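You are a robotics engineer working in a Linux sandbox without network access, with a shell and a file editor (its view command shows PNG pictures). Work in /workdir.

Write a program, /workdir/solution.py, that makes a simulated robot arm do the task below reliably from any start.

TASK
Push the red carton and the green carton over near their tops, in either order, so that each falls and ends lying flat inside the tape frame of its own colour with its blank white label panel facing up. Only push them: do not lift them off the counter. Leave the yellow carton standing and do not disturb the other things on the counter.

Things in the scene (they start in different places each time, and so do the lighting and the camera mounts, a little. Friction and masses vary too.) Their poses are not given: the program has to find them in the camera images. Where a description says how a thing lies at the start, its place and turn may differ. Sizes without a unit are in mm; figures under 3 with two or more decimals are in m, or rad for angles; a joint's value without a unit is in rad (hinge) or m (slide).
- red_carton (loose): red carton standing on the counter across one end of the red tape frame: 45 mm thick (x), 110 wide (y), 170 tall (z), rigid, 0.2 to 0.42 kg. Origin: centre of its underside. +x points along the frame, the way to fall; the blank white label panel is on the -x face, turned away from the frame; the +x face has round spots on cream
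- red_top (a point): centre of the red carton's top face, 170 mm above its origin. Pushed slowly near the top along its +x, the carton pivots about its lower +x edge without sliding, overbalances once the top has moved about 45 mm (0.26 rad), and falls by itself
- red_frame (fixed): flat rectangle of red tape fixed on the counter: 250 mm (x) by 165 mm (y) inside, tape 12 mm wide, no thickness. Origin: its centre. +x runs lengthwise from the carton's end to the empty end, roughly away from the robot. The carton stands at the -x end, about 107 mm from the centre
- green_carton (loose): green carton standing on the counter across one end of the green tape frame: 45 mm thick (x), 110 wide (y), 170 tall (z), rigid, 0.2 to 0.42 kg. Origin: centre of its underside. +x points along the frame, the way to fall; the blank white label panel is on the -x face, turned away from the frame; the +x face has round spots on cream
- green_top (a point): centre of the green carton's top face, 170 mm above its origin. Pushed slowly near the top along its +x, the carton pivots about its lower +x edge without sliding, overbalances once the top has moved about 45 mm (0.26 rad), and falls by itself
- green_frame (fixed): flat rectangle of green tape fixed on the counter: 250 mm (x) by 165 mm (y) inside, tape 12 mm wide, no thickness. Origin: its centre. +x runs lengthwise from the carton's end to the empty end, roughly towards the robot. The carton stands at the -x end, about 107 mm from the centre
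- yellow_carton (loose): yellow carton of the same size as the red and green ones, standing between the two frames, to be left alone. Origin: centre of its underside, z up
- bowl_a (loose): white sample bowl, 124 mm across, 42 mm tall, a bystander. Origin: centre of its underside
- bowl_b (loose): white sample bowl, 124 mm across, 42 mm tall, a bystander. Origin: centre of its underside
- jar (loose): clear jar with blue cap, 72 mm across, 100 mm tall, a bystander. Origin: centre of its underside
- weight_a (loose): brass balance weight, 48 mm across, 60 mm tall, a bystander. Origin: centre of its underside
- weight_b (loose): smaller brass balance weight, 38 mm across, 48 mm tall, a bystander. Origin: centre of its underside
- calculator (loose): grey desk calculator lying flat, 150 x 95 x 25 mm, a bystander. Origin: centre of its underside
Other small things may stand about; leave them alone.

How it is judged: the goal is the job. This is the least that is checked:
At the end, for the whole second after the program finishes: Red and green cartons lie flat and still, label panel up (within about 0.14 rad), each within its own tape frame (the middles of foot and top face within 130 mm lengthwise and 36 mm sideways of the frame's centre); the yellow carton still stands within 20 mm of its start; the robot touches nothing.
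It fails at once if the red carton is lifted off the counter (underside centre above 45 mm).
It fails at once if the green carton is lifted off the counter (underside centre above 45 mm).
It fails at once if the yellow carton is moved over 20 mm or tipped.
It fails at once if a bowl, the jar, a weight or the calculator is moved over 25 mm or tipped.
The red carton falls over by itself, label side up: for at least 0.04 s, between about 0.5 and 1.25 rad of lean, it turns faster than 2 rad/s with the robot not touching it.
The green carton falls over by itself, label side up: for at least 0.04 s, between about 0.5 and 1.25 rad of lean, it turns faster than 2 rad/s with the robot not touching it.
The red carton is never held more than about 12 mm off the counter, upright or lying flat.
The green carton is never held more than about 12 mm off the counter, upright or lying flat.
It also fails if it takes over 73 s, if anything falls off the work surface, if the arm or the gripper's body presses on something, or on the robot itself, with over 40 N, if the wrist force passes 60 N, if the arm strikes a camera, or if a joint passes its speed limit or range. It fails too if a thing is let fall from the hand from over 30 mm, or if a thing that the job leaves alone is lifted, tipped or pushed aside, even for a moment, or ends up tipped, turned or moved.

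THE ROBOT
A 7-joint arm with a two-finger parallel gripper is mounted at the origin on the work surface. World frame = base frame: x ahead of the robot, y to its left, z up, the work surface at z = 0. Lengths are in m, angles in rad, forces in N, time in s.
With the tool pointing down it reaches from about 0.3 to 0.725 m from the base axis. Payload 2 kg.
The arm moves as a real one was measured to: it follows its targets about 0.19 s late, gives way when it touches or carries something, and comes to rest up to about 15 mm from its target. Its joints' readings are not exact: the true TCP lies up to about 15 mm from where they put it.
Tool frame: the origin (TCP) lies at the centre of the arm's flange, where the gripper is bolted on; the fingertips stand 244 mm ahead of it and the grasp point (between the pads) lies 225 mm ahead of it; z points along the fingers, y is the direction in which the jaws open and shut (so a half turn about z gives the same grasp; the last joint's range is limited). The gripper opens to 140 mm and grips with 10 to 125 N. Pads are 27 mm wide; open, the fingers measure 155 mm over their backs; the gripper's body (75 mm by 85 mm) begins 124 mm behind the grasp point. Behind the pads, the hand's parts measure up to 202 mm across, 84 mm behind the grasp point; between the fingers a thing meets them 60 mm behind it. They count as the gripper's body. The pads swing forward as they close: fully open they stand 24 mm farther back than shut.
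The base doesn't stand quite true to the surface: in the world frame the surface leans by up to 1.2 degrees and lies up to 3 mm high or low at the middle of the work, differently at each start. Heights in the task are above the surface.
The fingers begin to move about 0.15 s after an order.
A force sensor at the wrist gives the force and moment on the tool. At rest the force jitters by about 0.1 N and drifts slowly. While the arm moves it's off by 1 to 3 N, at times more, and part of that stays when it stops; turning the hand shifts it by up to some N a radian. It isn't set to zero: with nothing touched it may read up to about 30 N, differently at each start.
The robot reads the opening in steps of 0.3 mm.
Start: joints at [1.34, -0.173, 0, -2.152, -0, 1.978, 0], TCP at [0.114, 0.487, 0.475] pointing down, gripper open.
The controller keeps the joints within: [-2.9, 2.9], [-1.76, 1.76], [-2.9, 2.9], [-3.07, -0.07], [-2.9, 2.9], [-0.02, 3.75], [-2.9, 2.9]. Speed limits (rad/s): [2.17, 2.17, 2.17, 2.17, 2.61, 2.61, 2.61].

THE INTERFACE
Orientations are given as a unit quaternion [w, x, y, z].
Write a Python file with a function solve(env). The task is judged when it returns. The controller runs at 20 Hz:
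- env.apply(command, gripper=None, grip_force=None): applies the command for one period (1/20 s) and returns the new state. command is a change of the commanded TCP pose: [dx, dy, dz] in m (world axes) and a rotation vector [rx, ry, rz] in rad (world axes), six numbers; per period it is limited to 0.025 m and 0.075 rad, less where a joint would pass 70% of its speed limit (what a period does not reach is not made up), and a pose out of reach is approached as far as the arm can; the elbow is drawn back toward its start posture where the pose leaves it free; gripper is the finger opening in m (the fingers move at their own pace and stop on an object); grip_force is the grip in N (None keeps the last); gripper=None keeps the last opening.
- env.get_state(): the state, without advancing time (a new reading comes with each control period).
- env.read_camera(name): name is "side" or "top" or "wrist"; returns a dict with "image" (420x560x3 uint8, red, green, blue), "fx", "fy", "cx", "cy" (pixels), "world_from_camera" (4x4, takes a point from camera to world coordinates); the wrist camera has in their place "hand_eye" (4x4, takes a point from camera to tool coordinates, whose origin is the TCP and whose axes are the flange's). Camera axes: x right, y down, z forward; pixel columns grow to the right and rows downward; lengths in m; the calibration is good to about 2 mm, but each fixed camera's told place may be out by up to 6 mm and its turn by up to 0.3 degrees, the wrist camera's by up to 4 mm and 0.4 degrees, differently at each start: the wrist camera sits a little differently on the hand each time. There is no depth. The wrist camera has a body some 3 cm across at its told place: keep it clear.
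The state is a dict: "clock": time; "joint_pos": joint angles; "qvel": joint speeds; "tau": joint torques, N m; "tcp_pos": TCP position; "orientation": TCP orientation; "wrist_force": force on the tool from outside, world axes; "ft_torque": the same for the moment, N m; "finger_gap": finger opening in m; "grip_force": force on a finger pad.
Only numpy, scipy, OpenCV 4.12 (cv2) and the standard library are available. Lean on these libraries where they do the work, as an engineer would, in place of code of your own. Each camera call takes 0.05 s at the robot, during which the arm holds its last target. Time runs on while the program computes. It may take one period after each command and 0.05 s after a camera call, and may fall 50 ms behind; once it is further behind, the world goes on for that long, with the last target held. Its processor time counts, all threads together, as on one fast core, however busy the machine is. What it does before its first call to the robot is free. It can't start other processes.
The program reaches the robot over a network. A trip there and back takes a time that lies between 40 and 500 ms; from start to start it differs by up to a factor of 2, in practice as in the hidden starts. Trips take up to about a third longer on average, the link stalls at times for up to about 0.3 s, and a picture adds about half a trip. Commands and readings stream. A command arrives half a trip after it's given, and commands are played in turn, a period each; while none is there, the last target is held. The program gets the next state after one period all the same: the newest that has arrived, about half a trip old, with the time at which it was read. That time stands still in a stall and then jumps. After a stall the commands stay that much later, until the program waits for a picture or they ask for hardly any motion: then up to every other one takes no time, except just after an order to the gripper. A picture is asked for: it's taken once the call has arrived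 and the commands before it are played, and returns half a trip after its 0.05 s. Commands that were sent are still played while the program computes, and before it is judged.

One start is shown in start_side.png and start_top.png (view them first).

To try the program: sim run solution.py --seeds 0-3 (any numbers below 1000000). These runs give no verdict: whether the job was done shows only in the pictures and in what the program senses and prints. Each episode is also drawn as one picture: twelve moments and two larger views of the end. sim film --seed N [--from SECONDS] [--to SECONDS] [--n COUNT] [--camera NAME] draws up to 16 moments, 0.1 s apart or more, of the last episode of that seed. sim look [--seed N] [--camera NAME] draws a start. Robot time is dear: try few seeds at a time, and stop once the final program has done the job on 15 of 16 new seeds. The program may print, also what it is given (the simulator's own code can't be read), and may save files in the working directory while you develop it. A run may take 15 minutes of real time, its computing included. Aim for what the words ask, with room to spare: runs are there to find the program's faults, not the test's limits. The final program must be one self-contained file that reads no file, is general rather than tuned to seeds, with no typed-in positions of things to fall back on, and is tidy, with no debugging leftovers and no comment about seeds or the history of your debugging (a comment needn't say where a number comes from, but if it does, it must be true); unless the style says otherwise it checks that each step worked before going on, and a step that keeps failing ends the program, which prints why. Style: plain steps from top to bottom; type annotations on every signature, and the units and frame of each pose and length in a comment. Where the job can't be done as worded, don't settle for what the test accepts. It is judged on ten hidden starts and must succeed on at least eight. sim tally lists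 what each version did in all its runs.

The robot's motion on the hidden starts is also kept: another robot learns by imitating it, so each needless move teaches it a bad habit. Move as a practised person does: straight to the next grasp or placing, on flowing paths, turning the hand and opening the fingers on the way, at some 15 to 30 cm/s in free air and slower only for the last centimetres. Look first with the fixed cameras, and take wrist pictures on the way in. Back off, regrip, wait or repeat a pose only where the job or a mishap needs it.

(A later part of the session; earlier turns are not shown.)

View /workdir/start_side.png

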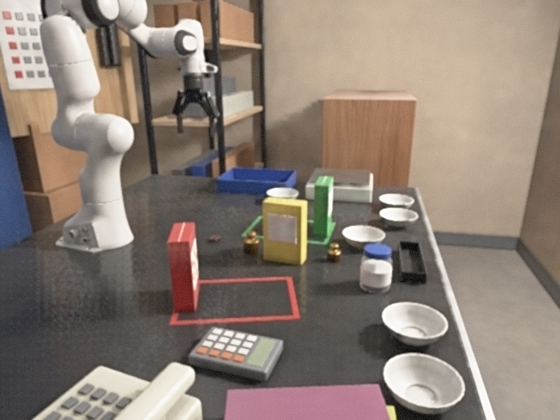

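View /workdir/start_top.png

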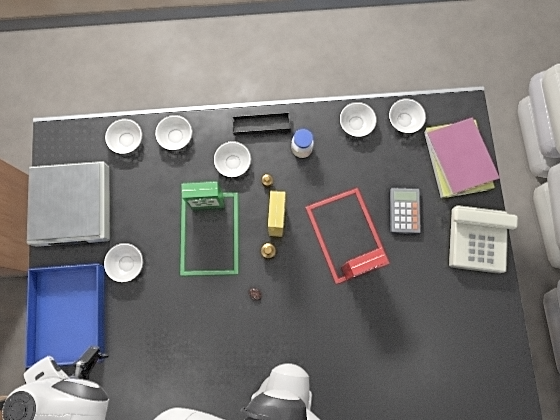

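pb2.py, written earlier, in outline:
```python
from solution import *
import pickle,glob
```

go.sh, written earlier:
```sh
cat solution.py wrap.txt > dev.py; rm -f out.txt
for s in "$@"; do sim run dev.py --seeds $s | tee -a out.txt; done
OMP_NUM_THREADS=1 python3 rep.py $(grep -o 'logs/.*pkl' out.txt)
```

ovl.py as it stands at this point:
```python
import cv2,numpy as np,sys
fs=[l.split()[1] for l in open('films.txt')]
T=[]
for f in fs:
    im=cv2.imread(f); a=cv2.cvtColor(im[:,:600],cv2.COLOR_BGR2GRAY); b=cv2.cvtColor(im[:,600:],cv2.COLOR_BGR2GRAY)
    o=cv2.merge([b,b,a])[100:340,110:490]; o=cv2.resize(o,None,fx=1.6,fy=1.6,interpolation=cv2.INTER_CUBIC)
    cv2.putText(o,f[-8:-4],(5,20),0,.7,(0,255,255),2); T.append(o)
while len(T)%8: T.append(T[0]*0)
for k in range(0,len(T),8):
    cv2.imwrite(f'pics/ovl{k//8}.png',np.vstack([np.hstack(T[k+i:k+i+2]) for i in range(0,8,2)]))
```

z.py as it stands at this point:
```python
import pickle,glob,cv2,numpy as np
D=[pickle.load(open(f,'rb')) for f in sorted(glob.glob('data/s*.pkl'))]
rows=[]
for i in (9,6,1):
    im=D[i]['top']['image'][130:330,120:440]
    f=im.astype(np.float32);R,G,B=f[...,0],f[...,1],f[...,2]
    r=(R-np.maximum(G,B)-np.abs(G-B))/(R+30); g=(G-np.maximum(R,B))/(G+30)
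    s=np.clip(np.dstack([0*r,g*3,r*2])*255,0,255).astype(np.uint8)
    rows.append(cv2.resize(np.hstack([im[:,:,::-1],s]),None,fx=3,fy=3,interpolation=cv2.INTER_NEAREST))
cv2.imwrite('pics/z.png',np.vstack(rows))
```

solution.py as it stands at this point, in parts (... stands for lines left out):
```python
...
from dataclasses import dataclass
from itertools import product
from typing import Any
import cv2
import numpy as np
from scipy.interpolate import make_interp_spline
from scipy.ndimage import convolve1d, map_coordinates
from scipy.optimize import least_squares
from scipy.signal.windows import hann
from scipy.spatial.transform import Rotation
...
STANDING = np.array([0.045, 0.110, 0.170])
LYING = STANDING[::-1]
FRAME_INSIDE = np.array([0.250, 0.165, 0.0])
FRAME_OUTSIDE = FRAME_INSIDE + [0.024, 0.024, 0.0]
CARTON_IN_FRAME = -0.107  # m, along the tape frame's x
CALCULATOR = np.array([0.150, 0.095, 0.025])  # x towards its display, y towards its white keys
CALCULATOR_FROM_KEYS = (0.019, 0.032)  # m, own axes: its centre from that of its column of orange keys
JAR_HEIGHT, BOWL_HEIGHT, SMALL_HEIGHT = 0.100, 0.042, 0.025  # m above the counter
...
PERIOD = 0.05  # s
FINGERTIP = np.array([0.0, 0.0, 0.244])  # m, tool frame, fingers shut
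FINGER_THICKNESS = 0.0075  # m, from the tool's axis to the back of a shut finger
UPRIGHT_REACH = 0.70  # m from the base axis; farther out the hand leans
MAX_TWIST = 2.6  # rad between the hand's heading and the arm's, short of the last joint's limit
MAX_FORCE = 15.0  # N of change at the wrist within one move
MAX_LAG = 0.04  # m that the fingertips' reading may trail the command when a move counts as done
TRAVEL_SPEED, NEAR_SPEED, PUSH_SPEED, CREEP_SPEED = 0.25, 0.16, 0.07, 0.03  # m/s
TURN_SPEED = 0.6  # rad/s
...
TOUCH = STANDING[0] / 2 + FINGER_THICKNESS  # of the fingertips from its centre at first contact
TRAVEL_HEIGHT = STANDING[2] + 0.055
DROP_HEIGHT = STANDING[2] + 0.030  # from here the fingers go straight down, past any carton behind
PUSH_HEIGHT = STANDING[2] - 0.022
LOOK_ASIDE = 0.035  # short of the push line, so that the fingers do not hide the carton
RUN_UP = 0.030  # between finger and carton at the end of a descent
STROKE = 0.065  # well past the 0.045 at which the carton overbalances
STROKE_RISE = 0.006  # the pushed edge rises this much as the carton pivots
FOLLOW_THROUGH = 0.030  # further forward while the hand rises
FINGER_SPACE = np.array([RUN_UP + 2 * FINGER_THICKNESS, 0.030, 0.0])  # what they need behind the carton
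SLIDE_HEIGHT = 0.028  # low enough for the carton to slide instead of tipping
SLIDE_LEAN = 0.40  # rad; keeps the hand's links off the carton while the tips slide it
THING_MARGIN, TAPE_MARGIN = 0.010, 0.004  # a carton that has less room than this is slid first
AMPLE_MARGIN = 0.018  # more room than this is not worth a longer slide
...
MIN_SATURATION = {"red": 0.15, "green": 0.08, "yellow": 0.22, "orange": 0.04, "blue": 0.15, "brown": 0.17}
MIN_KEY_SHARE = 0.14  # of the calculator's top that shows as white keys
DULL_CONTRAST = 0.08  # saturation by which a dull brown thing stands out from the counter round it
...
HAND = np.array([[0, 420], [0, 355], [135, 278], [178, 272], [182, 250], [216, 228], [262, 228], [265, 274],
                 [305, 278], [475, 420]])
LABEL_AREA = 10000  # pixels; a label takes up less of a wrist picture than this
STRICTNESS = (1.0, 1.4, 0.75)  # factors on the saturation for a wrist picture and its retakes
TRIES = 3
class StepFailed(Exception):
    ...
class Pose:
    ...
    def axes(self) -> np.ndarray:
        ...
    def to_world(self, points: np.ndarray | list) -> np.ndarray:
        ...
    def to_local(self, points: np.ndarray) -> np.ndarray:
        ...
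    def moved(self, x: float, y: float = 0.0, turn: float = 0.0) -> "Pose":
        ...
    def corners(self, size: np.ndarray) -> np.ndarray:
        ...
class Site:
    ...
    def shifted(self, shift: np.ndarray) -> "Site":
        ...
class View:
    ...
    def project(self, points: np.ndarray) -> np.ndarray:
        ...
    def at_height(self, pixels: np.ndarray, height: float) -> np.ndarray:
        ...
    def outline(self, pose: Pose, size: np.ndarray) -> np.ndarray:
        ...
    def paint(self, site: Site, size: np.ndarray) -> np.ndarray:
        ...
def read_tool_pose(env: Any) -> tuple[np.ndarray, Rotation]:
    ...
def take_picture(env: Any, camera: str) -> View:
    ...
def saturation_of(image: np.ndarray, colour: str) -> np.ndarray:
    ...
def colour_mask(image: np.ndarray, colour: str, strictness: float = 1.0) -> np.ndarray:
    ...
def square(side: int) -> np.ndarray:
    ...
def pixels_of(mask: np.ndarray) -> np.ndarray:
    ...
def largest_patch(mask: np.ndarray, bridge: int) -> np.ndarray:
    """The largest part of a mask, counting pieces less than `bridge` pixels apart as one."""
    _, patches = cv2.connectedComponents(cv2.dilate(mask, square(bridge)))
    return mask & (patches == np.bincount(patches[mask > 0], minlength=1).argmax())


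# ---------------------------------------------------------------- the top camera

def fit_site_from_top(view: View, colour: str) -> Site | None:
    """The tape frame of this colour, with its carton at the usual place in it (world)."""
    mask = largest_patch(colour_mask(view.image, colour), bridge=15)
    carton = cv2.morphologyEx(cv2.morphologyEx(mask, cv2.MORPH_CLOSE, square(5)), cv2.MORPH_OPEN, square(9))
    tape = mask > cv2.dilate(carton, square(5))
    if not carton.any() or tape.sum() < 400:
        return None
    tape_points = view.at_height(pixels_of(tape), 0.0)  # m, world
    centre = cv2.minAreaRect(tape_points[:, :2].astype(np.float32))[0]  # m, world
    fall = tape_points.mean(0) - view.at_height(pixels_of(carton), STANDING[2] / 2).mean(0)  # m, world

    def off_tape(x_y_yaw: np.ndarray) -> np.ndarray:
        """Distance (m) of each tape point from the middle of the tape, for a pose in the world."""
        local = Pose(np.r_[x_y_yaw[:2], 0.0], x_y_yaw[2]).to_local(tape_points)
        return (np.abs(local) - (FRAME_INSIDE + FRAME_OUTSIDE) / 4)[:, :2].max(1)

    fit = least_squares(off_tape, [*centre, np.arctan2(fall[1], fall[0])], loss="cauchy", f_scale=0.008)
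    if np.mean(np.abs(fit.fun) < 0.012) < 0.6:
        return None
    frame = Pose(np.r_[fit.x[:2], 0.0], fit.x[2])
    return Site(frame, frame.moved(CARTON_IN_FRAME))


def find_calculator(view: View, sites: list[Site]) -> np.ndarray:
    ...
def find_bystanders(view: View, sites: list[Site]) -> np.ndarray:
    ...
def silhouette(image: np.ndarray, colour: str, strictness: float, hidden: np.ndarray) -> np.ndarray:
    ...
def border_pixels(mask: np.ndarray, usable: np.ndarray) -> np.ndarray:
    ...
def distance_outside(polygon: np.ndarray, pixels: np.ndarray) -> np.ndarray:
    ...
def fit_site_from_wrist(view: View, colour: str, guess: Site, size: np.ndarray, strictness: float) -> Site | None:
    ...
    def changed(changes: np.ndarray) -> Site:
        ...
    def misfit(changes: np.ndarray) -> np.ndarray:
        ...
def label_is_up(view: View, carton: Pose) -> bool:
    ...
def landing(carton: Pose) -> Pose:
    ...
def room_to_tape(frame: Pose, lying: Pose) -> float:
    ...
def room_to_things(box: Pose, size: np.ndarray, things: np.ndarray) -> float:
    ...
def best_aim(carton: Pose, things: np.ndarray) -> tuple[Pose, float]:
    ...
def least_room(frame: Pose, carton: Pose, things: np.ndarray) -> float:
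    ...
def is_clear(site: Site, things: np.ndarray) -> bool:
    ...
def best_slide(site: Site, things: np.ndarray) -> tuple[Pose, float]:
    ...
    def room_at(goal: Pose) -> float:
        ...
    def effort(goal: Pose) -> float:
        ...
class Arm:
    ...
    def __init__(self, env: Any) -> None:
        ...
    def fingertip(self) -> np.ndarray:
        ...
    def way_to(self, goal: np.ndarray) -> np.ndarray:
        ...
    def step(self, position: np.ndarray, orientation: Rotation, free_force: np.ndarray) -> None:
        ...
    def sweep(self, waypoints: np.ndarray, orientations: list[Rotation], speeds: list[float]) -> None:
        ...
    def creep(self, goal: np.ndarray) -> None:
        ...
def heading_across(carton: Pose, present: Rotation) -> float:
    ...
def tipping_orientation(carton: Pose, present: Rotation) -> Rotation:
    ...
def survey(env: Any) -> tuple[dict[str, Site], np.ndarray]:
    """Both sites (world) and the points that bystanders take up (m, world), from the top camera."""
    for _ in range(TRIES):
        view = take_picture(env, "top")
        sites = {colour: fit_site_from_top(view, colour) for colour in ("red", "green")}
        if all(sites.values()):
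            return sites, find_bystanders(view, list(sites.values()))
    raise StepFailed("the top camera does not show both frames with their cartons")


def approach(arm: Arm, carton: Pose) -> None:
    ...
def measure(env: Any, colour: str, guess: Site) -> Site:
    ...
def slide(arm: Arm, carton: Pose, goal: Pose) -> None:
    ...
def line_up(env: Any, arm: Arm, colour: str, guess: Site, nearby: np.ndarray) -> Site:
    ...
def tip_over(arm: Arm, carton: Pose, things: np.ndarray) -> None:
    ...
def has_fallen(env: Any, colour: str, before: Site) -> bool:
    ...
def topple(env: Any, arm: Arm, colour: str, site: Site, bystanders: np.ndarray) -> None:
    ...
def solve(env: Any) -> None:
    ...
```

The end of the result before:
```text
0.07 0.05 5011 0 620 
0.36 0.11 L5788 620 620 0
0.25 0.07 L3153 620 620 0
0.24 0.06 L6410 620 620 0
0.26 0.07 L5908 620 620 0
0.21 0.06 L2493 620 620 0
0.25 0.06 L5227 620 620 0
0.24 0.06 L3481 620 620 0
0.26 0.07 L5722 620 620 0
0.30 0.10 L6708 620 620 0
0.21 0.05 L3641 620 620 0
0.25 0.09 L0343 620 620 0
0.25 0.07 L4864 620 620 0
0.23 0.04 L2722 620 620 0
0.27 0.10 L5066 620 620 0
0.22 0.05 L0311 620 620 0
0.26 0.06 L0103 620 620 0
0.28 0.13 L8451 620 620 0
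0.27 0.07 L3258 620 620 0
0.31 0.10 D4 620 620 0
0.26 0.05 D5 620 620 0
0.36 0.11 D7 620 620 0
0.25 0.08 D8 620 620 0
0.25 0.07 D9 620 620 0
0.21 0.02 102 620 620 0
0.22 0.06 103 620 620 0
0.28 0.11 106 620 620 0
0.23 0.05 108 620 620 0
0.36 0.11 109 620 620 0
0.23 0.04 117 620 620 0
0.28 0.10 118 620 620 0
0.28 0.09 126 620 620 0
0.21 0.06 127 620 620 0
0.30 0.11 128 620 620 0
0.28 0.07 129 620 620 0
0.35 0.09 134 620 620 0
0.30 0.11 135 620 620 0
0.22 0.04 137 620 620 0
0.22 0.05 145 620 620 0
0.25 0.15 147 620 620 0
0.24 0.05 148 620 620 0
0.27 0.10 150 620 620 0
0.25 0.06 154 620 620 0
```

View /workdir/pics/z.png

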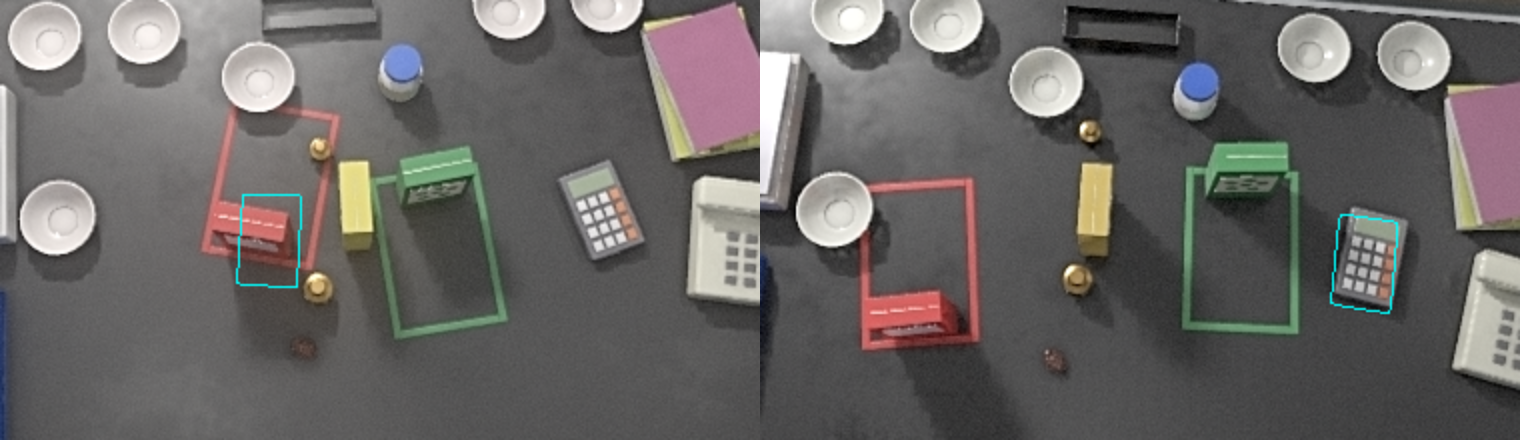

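```bash
cd /workdir && rm tmpsol.py && bash go.sh 5011 5015; sim tally | tail -2
```

```text
seed 5011: ran (23.25 s, 0.19 s of it while the program computed)
  peaks (forces smoothed over 0.04 s; joint_speed as a share of its limit): {'wrist_N': 1.63, 'joint_speed': 0.29}
  printed:
    The red carton has 3 mm of room to fall: sliding it first.
    The red carton lies label up, 16 mm clear of its tape.
    The green carton lies label up, 16 mm clear of its tape.
    logs/1799220721098649502.pkl
seed 5011 drawn, picture: /workdir/pics/film_92_5011.png
1 run
seed 5015: ran (16.71 s, 0.46 s of it while the program computed)
  peaks (forces smoothed over 0.04 s; joint_speed as a share of its limit): {'wrist_N': 1.63, 'joint_speed': 0.32}
  printed:
    The green carton has -20 mm of room to fall: sliding it first.
    Stopped: the green carton cannot be tipped into its frame without hitting something.
    logs/1799220736833908239.pkl
seed 5015 drawn, picture: /workdir/pics/film_93_5015.png
1 run
logs/1799220721098649502.pkl q7 min -1.98 q4 max -1.58
   red S frame shift [ 7.8 -7.  -3. ] z -3 carton [-104.9    3.9    3.4] expected [-107.   -0.    0.] 36ms
   red S frame shift [ 1.5 -0.4  0.4] z -3 carton [-105.2    3.3    1.7] expected [-104.9    3.9    3.4] 37ms
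The red carton has 3 mm of room to fall: sliding it first.
   red S frame shift [ 1.9 -3.6  2.6] z -0 carton [-131.1    8.6    5.2] expected [-131.4   11.5    1.7] 41ms
   red L frame shift [-2.7  1.1  0.8] z 1 carton [-17.6   9.1   2.7] expected [-23.7  14.2   5.2] 45ms
The red carton lies label up, 16 mm clear of its tape.
   green S frame shift [ 3.6 -7.5  1. ] z 1 carton [-99.7  -2.5   2.3] expected [-107.   -0.    0.] 44ms
   green L frame shift [ 1.  -5.1 -1.7] z -1 carton [10.6  7.9  3.8] expected [ 7.8 -0.   2.3] 39ms
The green carton lies label up, 16 mm clear of its tape.
logs/1799220736833908239.pkl q7 min -1.51 q4 max -1.44
   green S frame shift [-1.  -1.8  5.5] z 6 carton [-106.9    3.9   -1.8] expected [-107.   -0.    0.] 33ms
   green S frame shift [ 5.8 -7.9  0.4] z 6 carton [-107.3    3.6   -2. ] expected [-106.9    3.9   -1.8] 33ms
The green carton has -20 mm of room to fall: sliding it first.
   green S frame shift [-4.2 -0.2 -2.1] z 4 carton [-133.    -2.3   -5.4] expected [-133.6   -8.9   -8. ] 35ms
   green S frame shift [4.5 2.8 0.3] z 4 carton [-131.7   -2.1   -5.4] expected [-133.    -2.3   -5.4] 36ms
Stopped: the green carton cannot be tipped into its frame without hitting something.
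version 16, dev.py: 2 runs, on seeds 5011,5015; peak wrist force 2 N, highest fall 0 mm, largest shift of a thing to be left alone 0 mm
The program as it stands hasn't run.
```

```bash
cd /workdir && awk 'length>120' solution.py; for r in 6000-6003 6004-6007; do sim run solution.py --seeds $r | grep -v drawn; sim tally | tail -1; done
```

```text
seed 6000: ran (13.63 s, 0.05 s of it while the program computed)
  peaks (forces smoothed over 0.04 s; joint_speed as a share of its limit): {'wrist_N': 1.63, 'joint_speed': 0.37}
  printed:
    The green carton lies label up, 25 mm clear of its tape.
    The red carton lies label up, 20 mm clear of its tape.
seed 6001: ran (13.63 s)
  peaks (forces smoothed over 0.04 s; joint_speed as a share of its limit): {'wrist_N': 1.64, 'joint_speed': 0.37}
  printed:
    The green carton lies label up, 24 mm clear of its tape.
    The red carton lies label up, 23 mm clear of its tape.
seed 6002: ran (22.12 s, 0.34 s of it while the program computed)
  peaks (forces smoothed over 0.04 s; joint_speed as a share of its limit): {'wrist_N': 1.64, 'joint_speed': 0.27}
  printed:
    The red carton lies label up, 19 mm clear of its tape.
    The green carton has -14 mm of room to fall: sliding it first.
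    The green carton lies label up, 9 mm clear of its tape.
seed 6003: ran (13.3 s)
  peaks (forces smoothed over 0.04 s; joint_speed as a share of its limit): {'wrist_N': 1.65, 'joint_speed': 0.26}
  printed:
    The green carton lies label up, 21 mm clear of its tape.
    The red carton lies label up, 17 mm clear of its tape.
4 run
version 17, solution.py as it stands: 4 runs, on seeds 6000-6003; peak wrist force 2 N, highest fall 0 mm, largest shift of a thing to be left alone 0 mm
seed 6004: ran (12.53 s)
  peaks (forces smoothed over 0.04 s; joint_speed as a share of its limit): {'wrist_N': 1.64, 'joint_speed': 0.23}
  printed:
    The green carton lies label up, 25 mm clear of its tape.
    The red carton lies label up, 24 mm clear of its tape.
seed 6005: ran (12.41 s)
  peaks (forces smoothed over 0.04 s; joint_speed as a share of its limit): {'wrist_N': 1.64, 'joint_speed': 0.27}
  printed:
    The red carton lies label up, 24 mm clear of its tape.
    The green carton lies label up, 14 mm clear of its tape.
seed 6006: ran (14.37 s)
  peaks (forces smoothed over 0.04 s; joint_speed as a share of its limit): {'wrist_N': 1.57, 'joint_speed': 0.3}
  printed:
    The green carton lies label up, 18 mm clear of its tape.
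    The red carton lies label up, 23 mm clear of its tape.
seed 6007: ran (12.64 s)
  peaks (forces smoothed over 0.04 s; joint_speed as a share of its limit): {'wrist_N': 1.64, 'joint_speed': 0.23}
  printed:
    The red carton lies label up, 17 mm clear of its tape.
    The green carton lies label up, 23 mm clear of its tape.
4 run
version 17, solution.py as it stands: 8 runs, on seeds 6000-6007; peak wrist force 2 N, highest fall 0 mm, largest shift of a thing to be left alone 0 mm
```

```bash
cd /workdir && for r in 6008-6011 6012-6015; do sim run solution.py --seeds $r | grep -v drawn; sim tally | tail -1; done
python3 - <<'E'
import cv2,glob,numpy as np
T=[]
for s in range(6000,6016):
    im=cv2.imread(sorted(glob.glob(f'pics/film_*_{s}.png'))[-1])[675:]
    t=np.hstack([cv2.resize(im[:,:600],(360,270)),im[80:350,690:1080]]); cv2.putText(t,str(s),(5,45),0,.8,(0,255,255),2); T.append(t)
for k in (0,8): cv2.imwrite(f'pics/ovl{k//8}.png',np.vstack([np.hstack(T[k+i:k+i+2]) for i in range(0,8,2)]))
E
```

View /workdir/pics/ovl0.png

View /workdir/pics/ovl1.png

```text
seed 6008: ran (13.57 s)
  peaks (forces smoothed over 0.04 s; joint_speed as a share of its limit): {'wrist_N': 1.62, 'joint_speed': 0.3}
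  printed:
    The green carton lies label up, 23 mm clear of its tape.
    The red carton lies label up, 24 mm clear of its tape.
seed 6009: ran (13.97 s)
  peaks (forces smoothed over 0.04 s; joint_speed as a share of its limit): {'wrist_N': 1.65, 'joint_speed': 0.26}
  printed:
    The green carton lies label up, 21 mm clear of its tape.
    The red carton lies label up, 14 mm clear of its tape.
seed 6010: ran (11.88 s)
  peaks (forces smoothed over 0.04 s; joint_speed as a share of its limit): {'wrist_N': 1.67, 'joint_speed': 0.26}
  printed:
    The red carton lies label up, 22 mm clear of its tape.
    The green carton lies label up, 20 mm clear of its tape.
seed 6011: ran (2.23 s)
  peaks (forces smoothed over 0.04 s; joint_speed as a share of its limit): {'wrist_N': 0.05, 'joint_speed': 0.0}
  printed:
    Stopped: the top camera does not show both frames with their cartons.
4 run
version 17, solution.py as it stands: 12 runs, on seeds 6000-6011; peak wrist force 2 N, highest fall 0 mm, largest shift of a thing to be left alone 0 mm
seed 6012: ran (13.08 s)
  peaks (forces smoothed over 0.04 s; joint_speed as a share of its limit): {'wrist_N': 1.64, 'joint_speed': 0.4}
  printed:
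    The green carton lies label up, 20 mm clear of its tape.
    The red carton lies label up, 18 mm clear of its tape.
seed 6013: ran (14.71 s)
  peaks (forces smoothed over 0.04 s; joint_speed as a share of its limit): {'wrist_N': 1.57, 'joint_speed': 0.3}
  printed:
    The green carton lies label up, 24 mm clear of its tape.
    The red carton lies label up, 20 mm clear of its tape.
seed 6014: ran (13.68 s, 0.05 s of it while the program computed)
  peaks (forces smoothed over 0.04 s; joint_speed as a share of its limit): {'wrist_N': 1.61, 'joint_speed': 0.33}
  printed:
    The green carton lies label up, 23 mm clear of its tape.
    The red carton lies label up, 25 mm clear of its tape.
seed 6015: ran (13.48 s)
  peaks (forces smoothed over 0.04 s; joint_speed as a share of its limit): {'wrist_N': 1.62, 'joint_speed': 0.41}
  printed:
    The green carton lies label up, 17 mm clear of its tape.
    The red carton lies label up, 26 mm clear of its tape.
4 run
version 17, solution.py as it stands: 16 runs, on seeds 6000-6015; peak wrist force 2 N, highest fall 0 mm, largest shift of a thing to be left alone 0 mm
Traceback (most recent call last):
  File "<stdin>", line 4, in <module>
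IndexError: list index out of range
```

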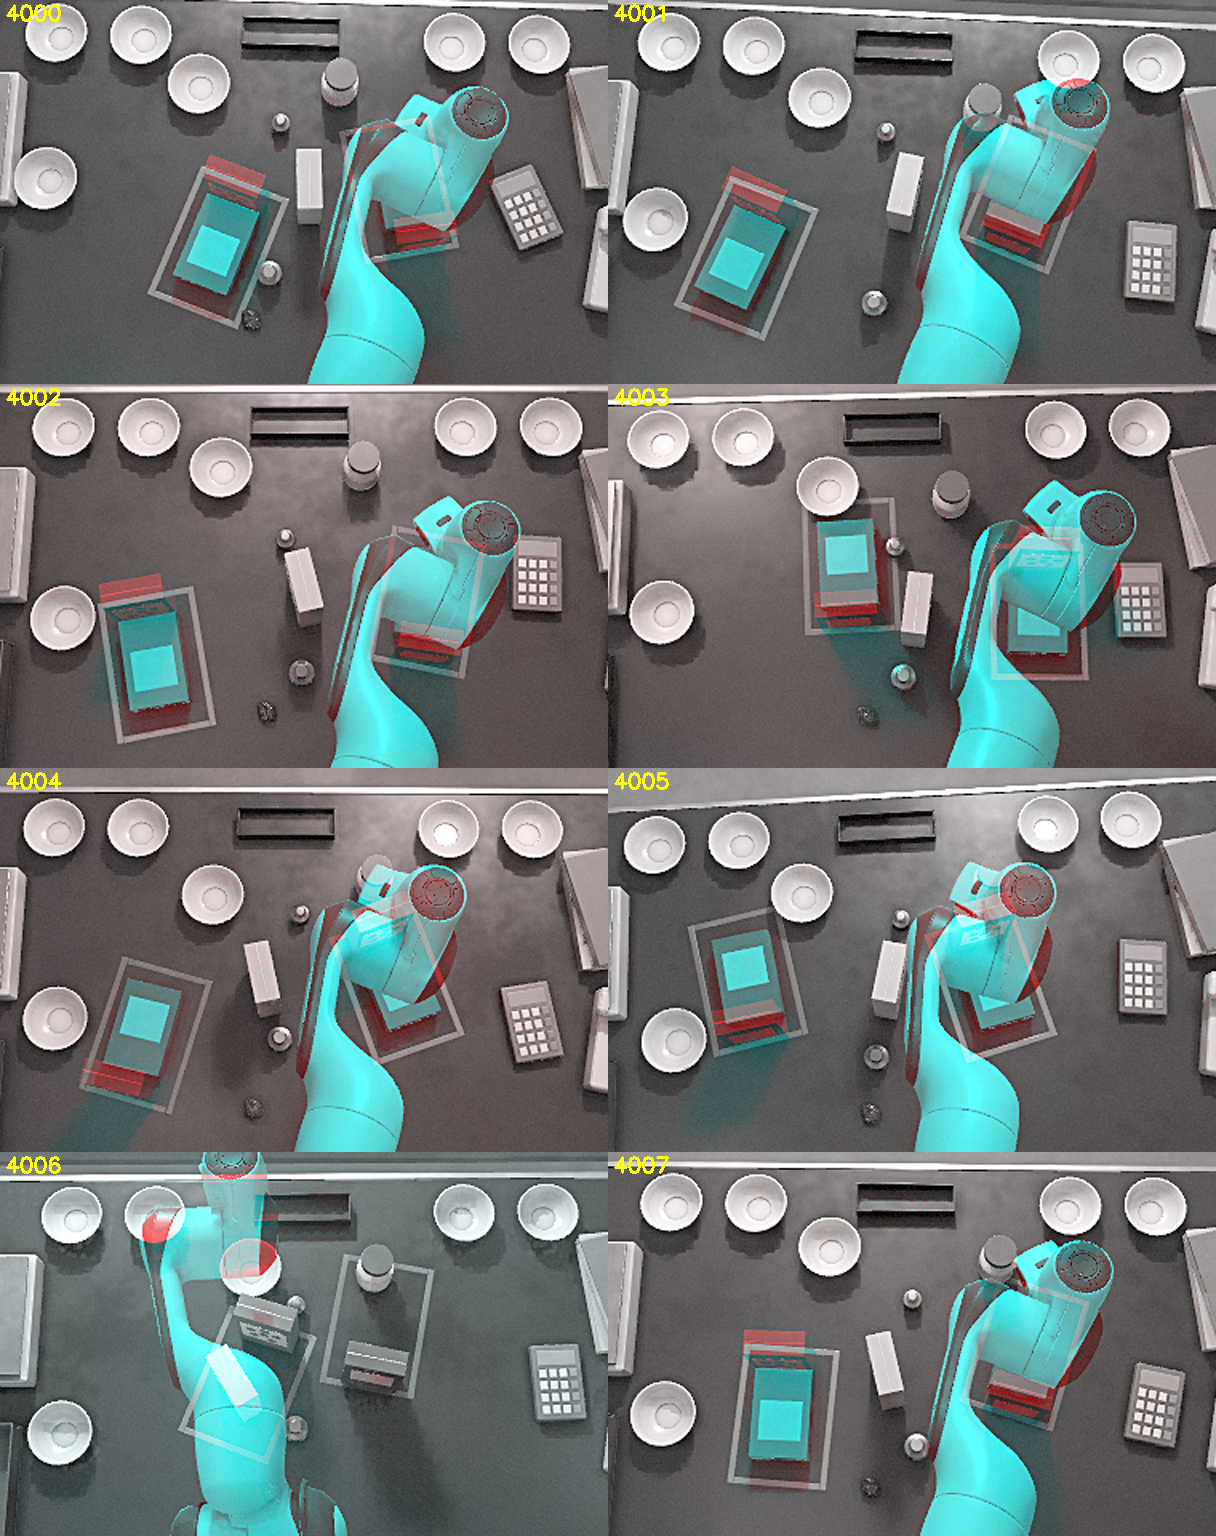

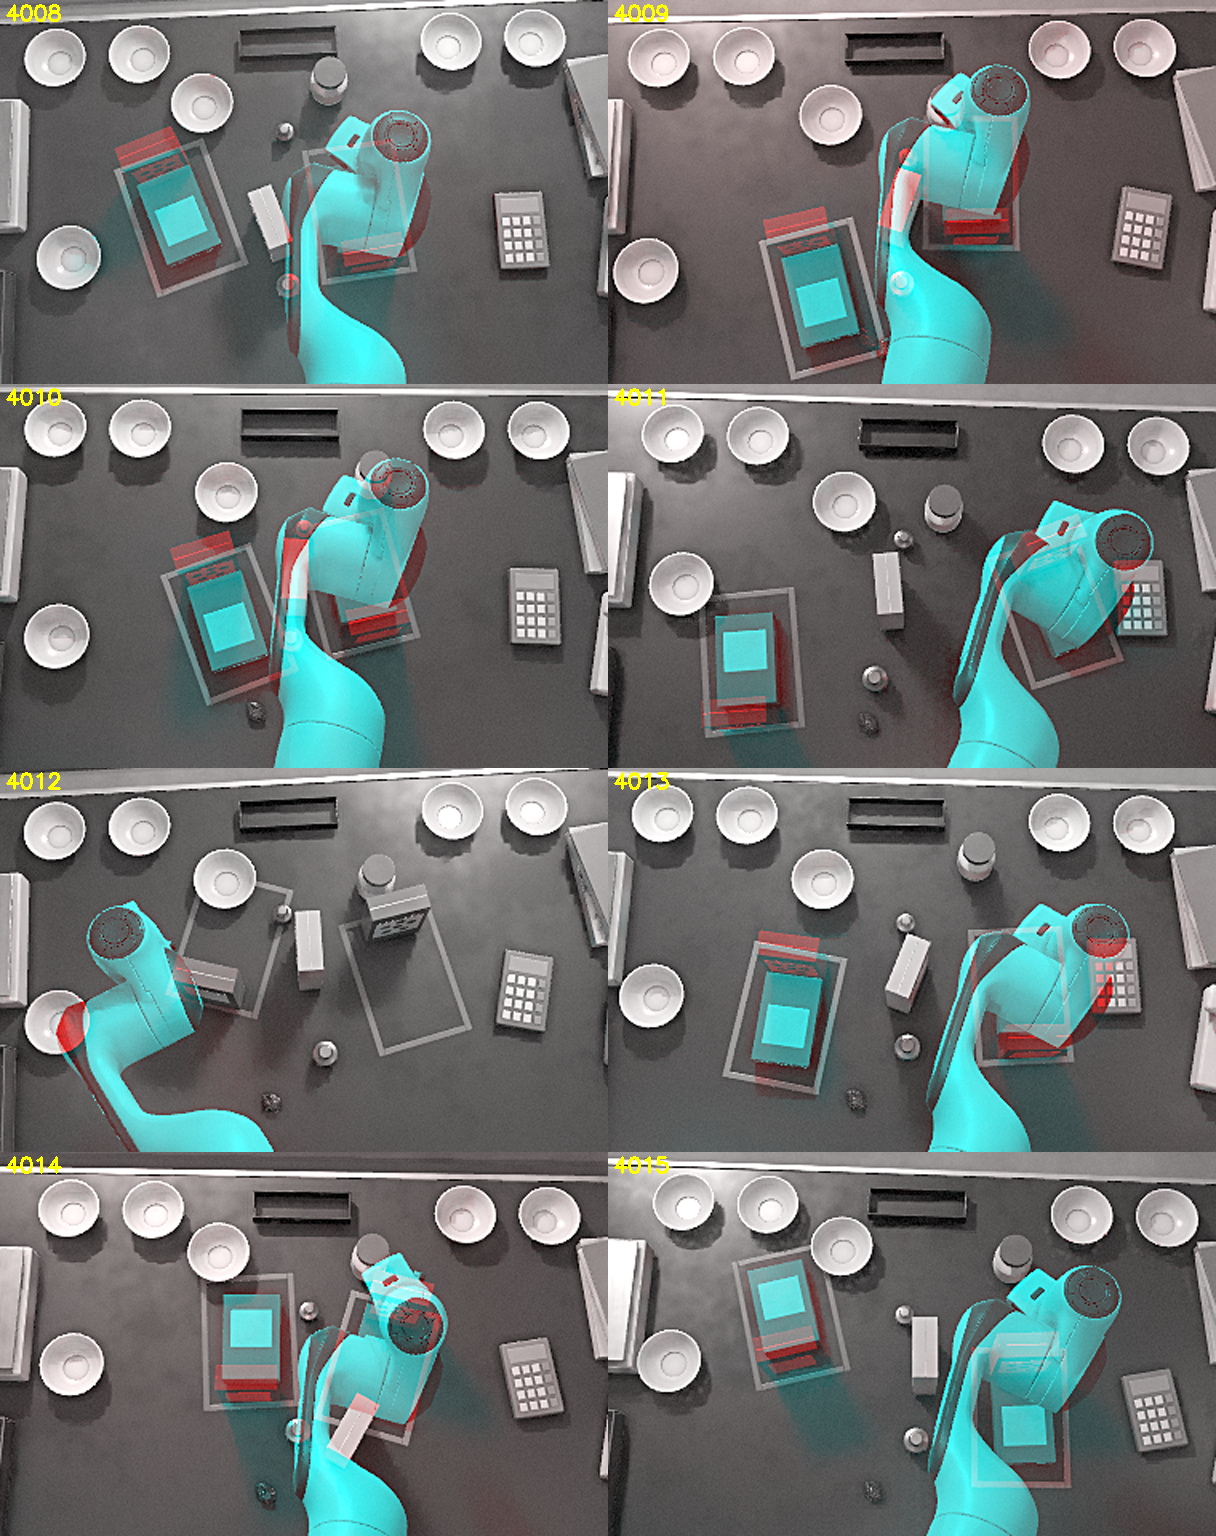

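```bash
cd /workdir && ls pics | grep _60[01]; sim look --seed 6011 --camera top; python3 - <<'E'
import cv2,glob,numpy as np
T=[]
for s in range(6000,6016):
    f=sorted(glob.glob(f'pics/film_*_{s}.png'))
    if not f: print('none',s); T.append(np.zeros((270,750,3),np.uint8)); continue
    im=cv2.imread(f[-1])[675:]
    t=np.hstack([cv2.resize(im[:,:600],(360,270)),im[80:350,690:1080]]); cv2.putText(t,str(s),(5,45),0,.8,(0,255,255),2); T.append(t)
for k in (0,8): cv2.imwrite(f'pics/end{k//8}.png',np.vstack([np.hstack(T[k+i:k+i+2]) for i in range(0,8,2)]))
E
```

```text
film_101_6004.png
film_101_6005.png
film_101_6006.png
film_101_6007.png
film_105_6008.png
film_105_6009.png
film_105_6010.png
film_109_6012.png
film_109_6013.png
film_109_6014.png
film_109_6015.png
film_97_6000.png
film_97_6001.png
film_97_6002.png
film_97_6003.png
picture: /workdir/pics/look_68.png
none 6011
```

View /workdir/pics/end0.png

View /workdir/pics/end1.png

View /workdir/pics/look_68.png

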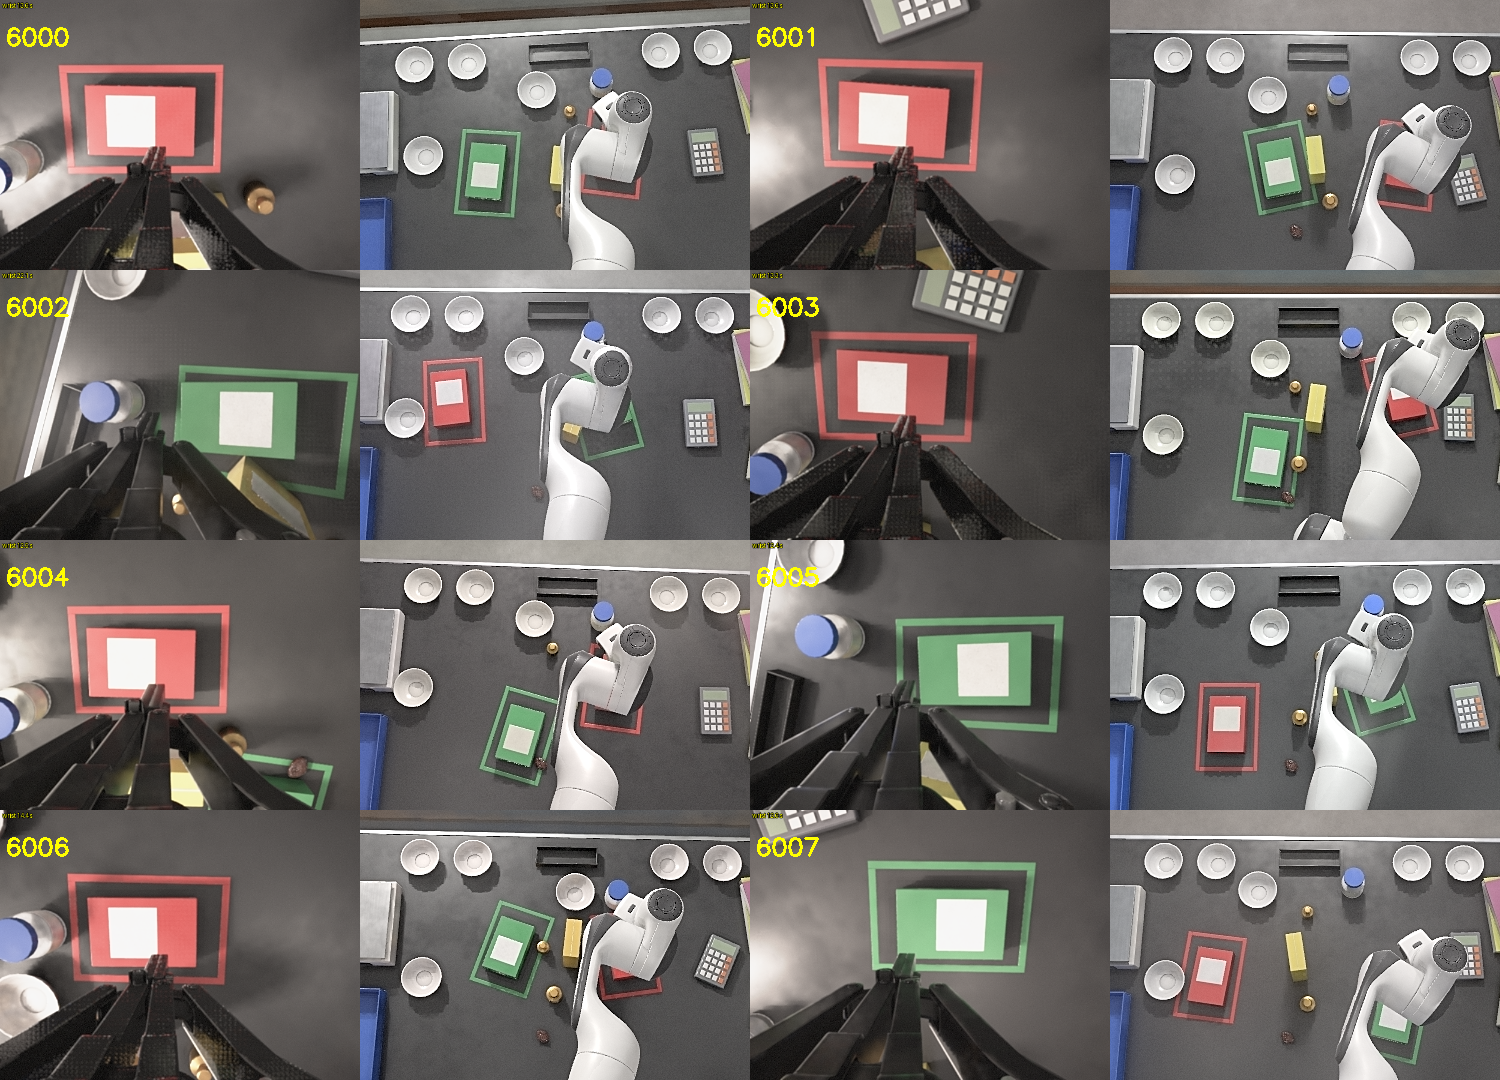

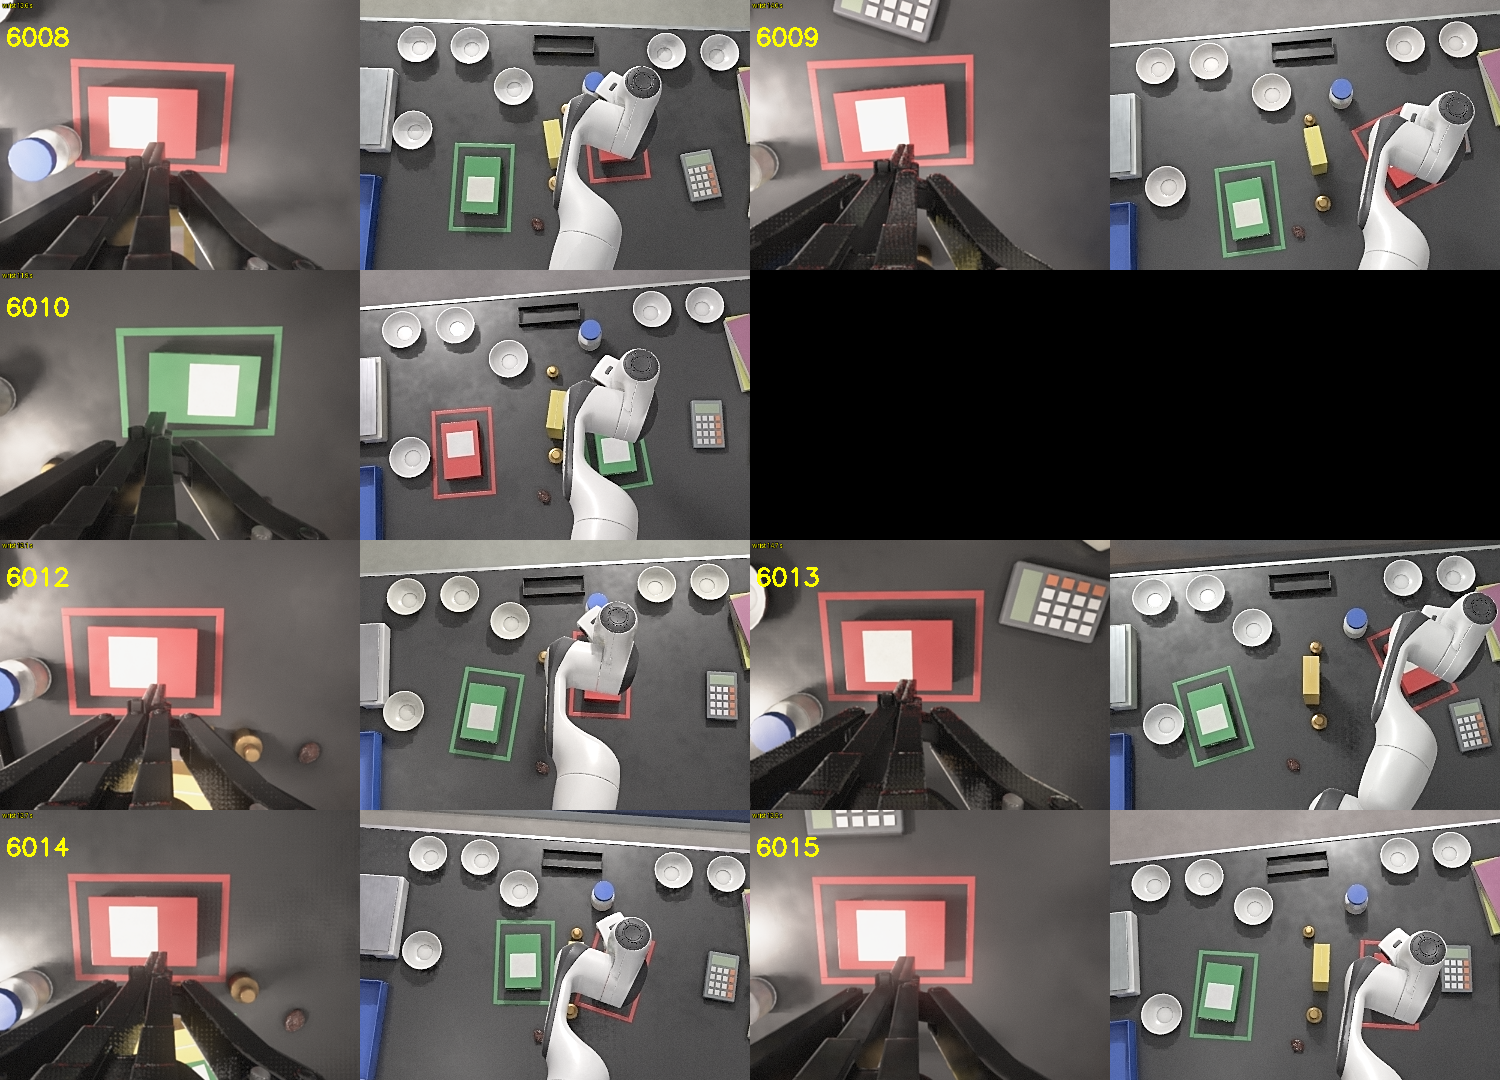

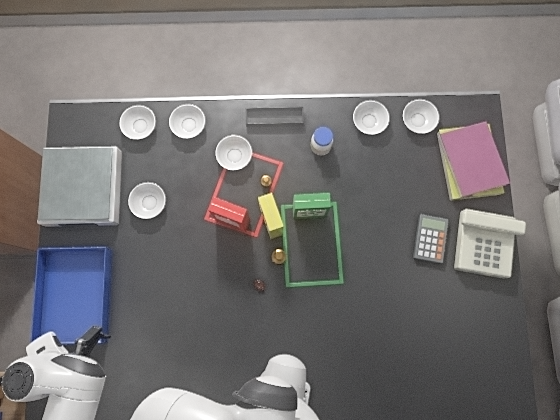

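```bash
cd /workdir && cp pics/look_68.png looks/6011.png && cat > pb8.py <<'E'
import solution as S
from solution import *
from scipy.optimize import differential_evolution as de
from pb2 import views
v0=views()[-1][1]; v=View(cv2.imread('looks/6011.png')[:,:,::-1].copy(),v0.intrinsics,v0.world_from_camera)
for c in('red','green'):
    mask = largest_patch(colour_mask(v.image, c), bridge=15)
    carton = cv2.morphologyEx(cv2.morphologyEx(mask, cv2.MORPH_CLOSE, square(5)), cv2.MORPH_OPEN, square(9))
    print(c,(mask > cv2.dilate(carton, square(5))).sum(),carton.sum(),fit_site_from_top(v,c))
g={'__name__':'solution'}; exec(open('solution.py').read().replace('tape.sum() < 400','tape.sum() < 100').replace('bridge=15','bridge=35'),g)
F={c:g['fit_site_from_top'](v,c) for c in('red','green')}; print(F)
O=find_bystanders(v,list(F.values()));T=[]
for c,st in F.items():
    f=st.frame; l=f.to_local(O); l=l[(np.abs(l[:, :2]) < FRAME_OUTSIDE[:2] / 2 + [0.11, 0.01]).all(1)]; o=f.to_world(l)
    r=de(lambda p:-min(room_to_tape(f,f.moved(*p)),room_to_things(f.moved(*p),LYING,o)),[(-.05,.05),(-.04,.04),(-.3,.3)],seed=0,tol=.02)
    print(c,'best',-r.fun*1e3,r.x,best_slide(st,o)[1]*1e3)
    G=np.mgrid[-.18:.18:.001,-.13:.13:.001].transpose(1,2,0)
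    px=v.project(f.to_world(np.c_[G.reshape(-1,2),np.full(G.shape[0]*G.shape[1],.0)])).reshape(*G.shape).astype(np.float32)
    im=cv2.remap(v.image,px,None,cv2.INTER_CUBIC)[:,:,::-1].copy()
    for x,y,_ in l: cv2.circle(im,(int(y*1e3+130),int(x*1e3+180)),0,(255,0,255),-1)
    q=f.to_local(f.moved(*r.x).corners(LYING))[:,1::-1]*1e3+[130,180]; cv2.polylines(im,[cv2.convexHull(q.astype(np.int32))],True,(0,255,255)); T.append(im)
cv2.imwrite('pics/z.png',cv2.resize(np.hstack(T),None,fx=2,fy=2))
E
OMP_NUM_THREADS=1 python3 pb8.py
```

View /workdir/pics/z.png

```text
red 238 1332 None
green 1462 874 Site(frame=Pose(origin=array([ 0.47162702, -0.13461783,  0.        ]), yaw=np.float64(3.1972348575694363)), carton=Pose(origin=array([ 0.57846142, -0.12866719,  0.        ]), yaw=np.float64(3.1972348575694363)))
{'red': Site(frame=Pose(origin=array([0.65524303, 0.09202346, 0.        ]), yaw=np.float64(-0.3383659061003236)), carton=Pose(origin=array([0.55431011, 0.12754169, 0.        ]), yaw=np.float64(-0.3383659061003236))), 'green': Site(frame=Pose(origin=array([ 0.47162702, -0.13461783,  0.        ]), yaw=np.float64(3.1972348575694363)), carton=Pose(origin=array([ 0.57846142, -0.12866719,  0.        ]), yaw=np.float64(3.1972348575694363)))}
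red best 1.0492954075413814 [-0.02654649 -0.00391146  0.29807404] -1.166269516814089
green best 27.499979078342307 [-9.88845793e-03 -2.06966804e-08 -2.64679222e-09] 18.0
```

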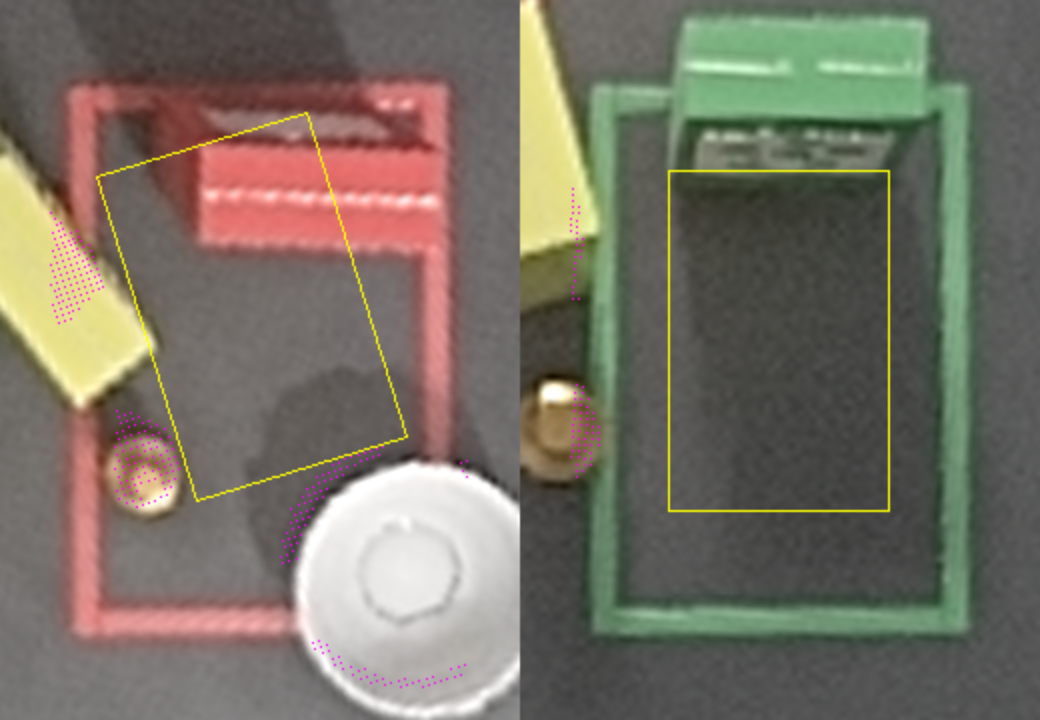

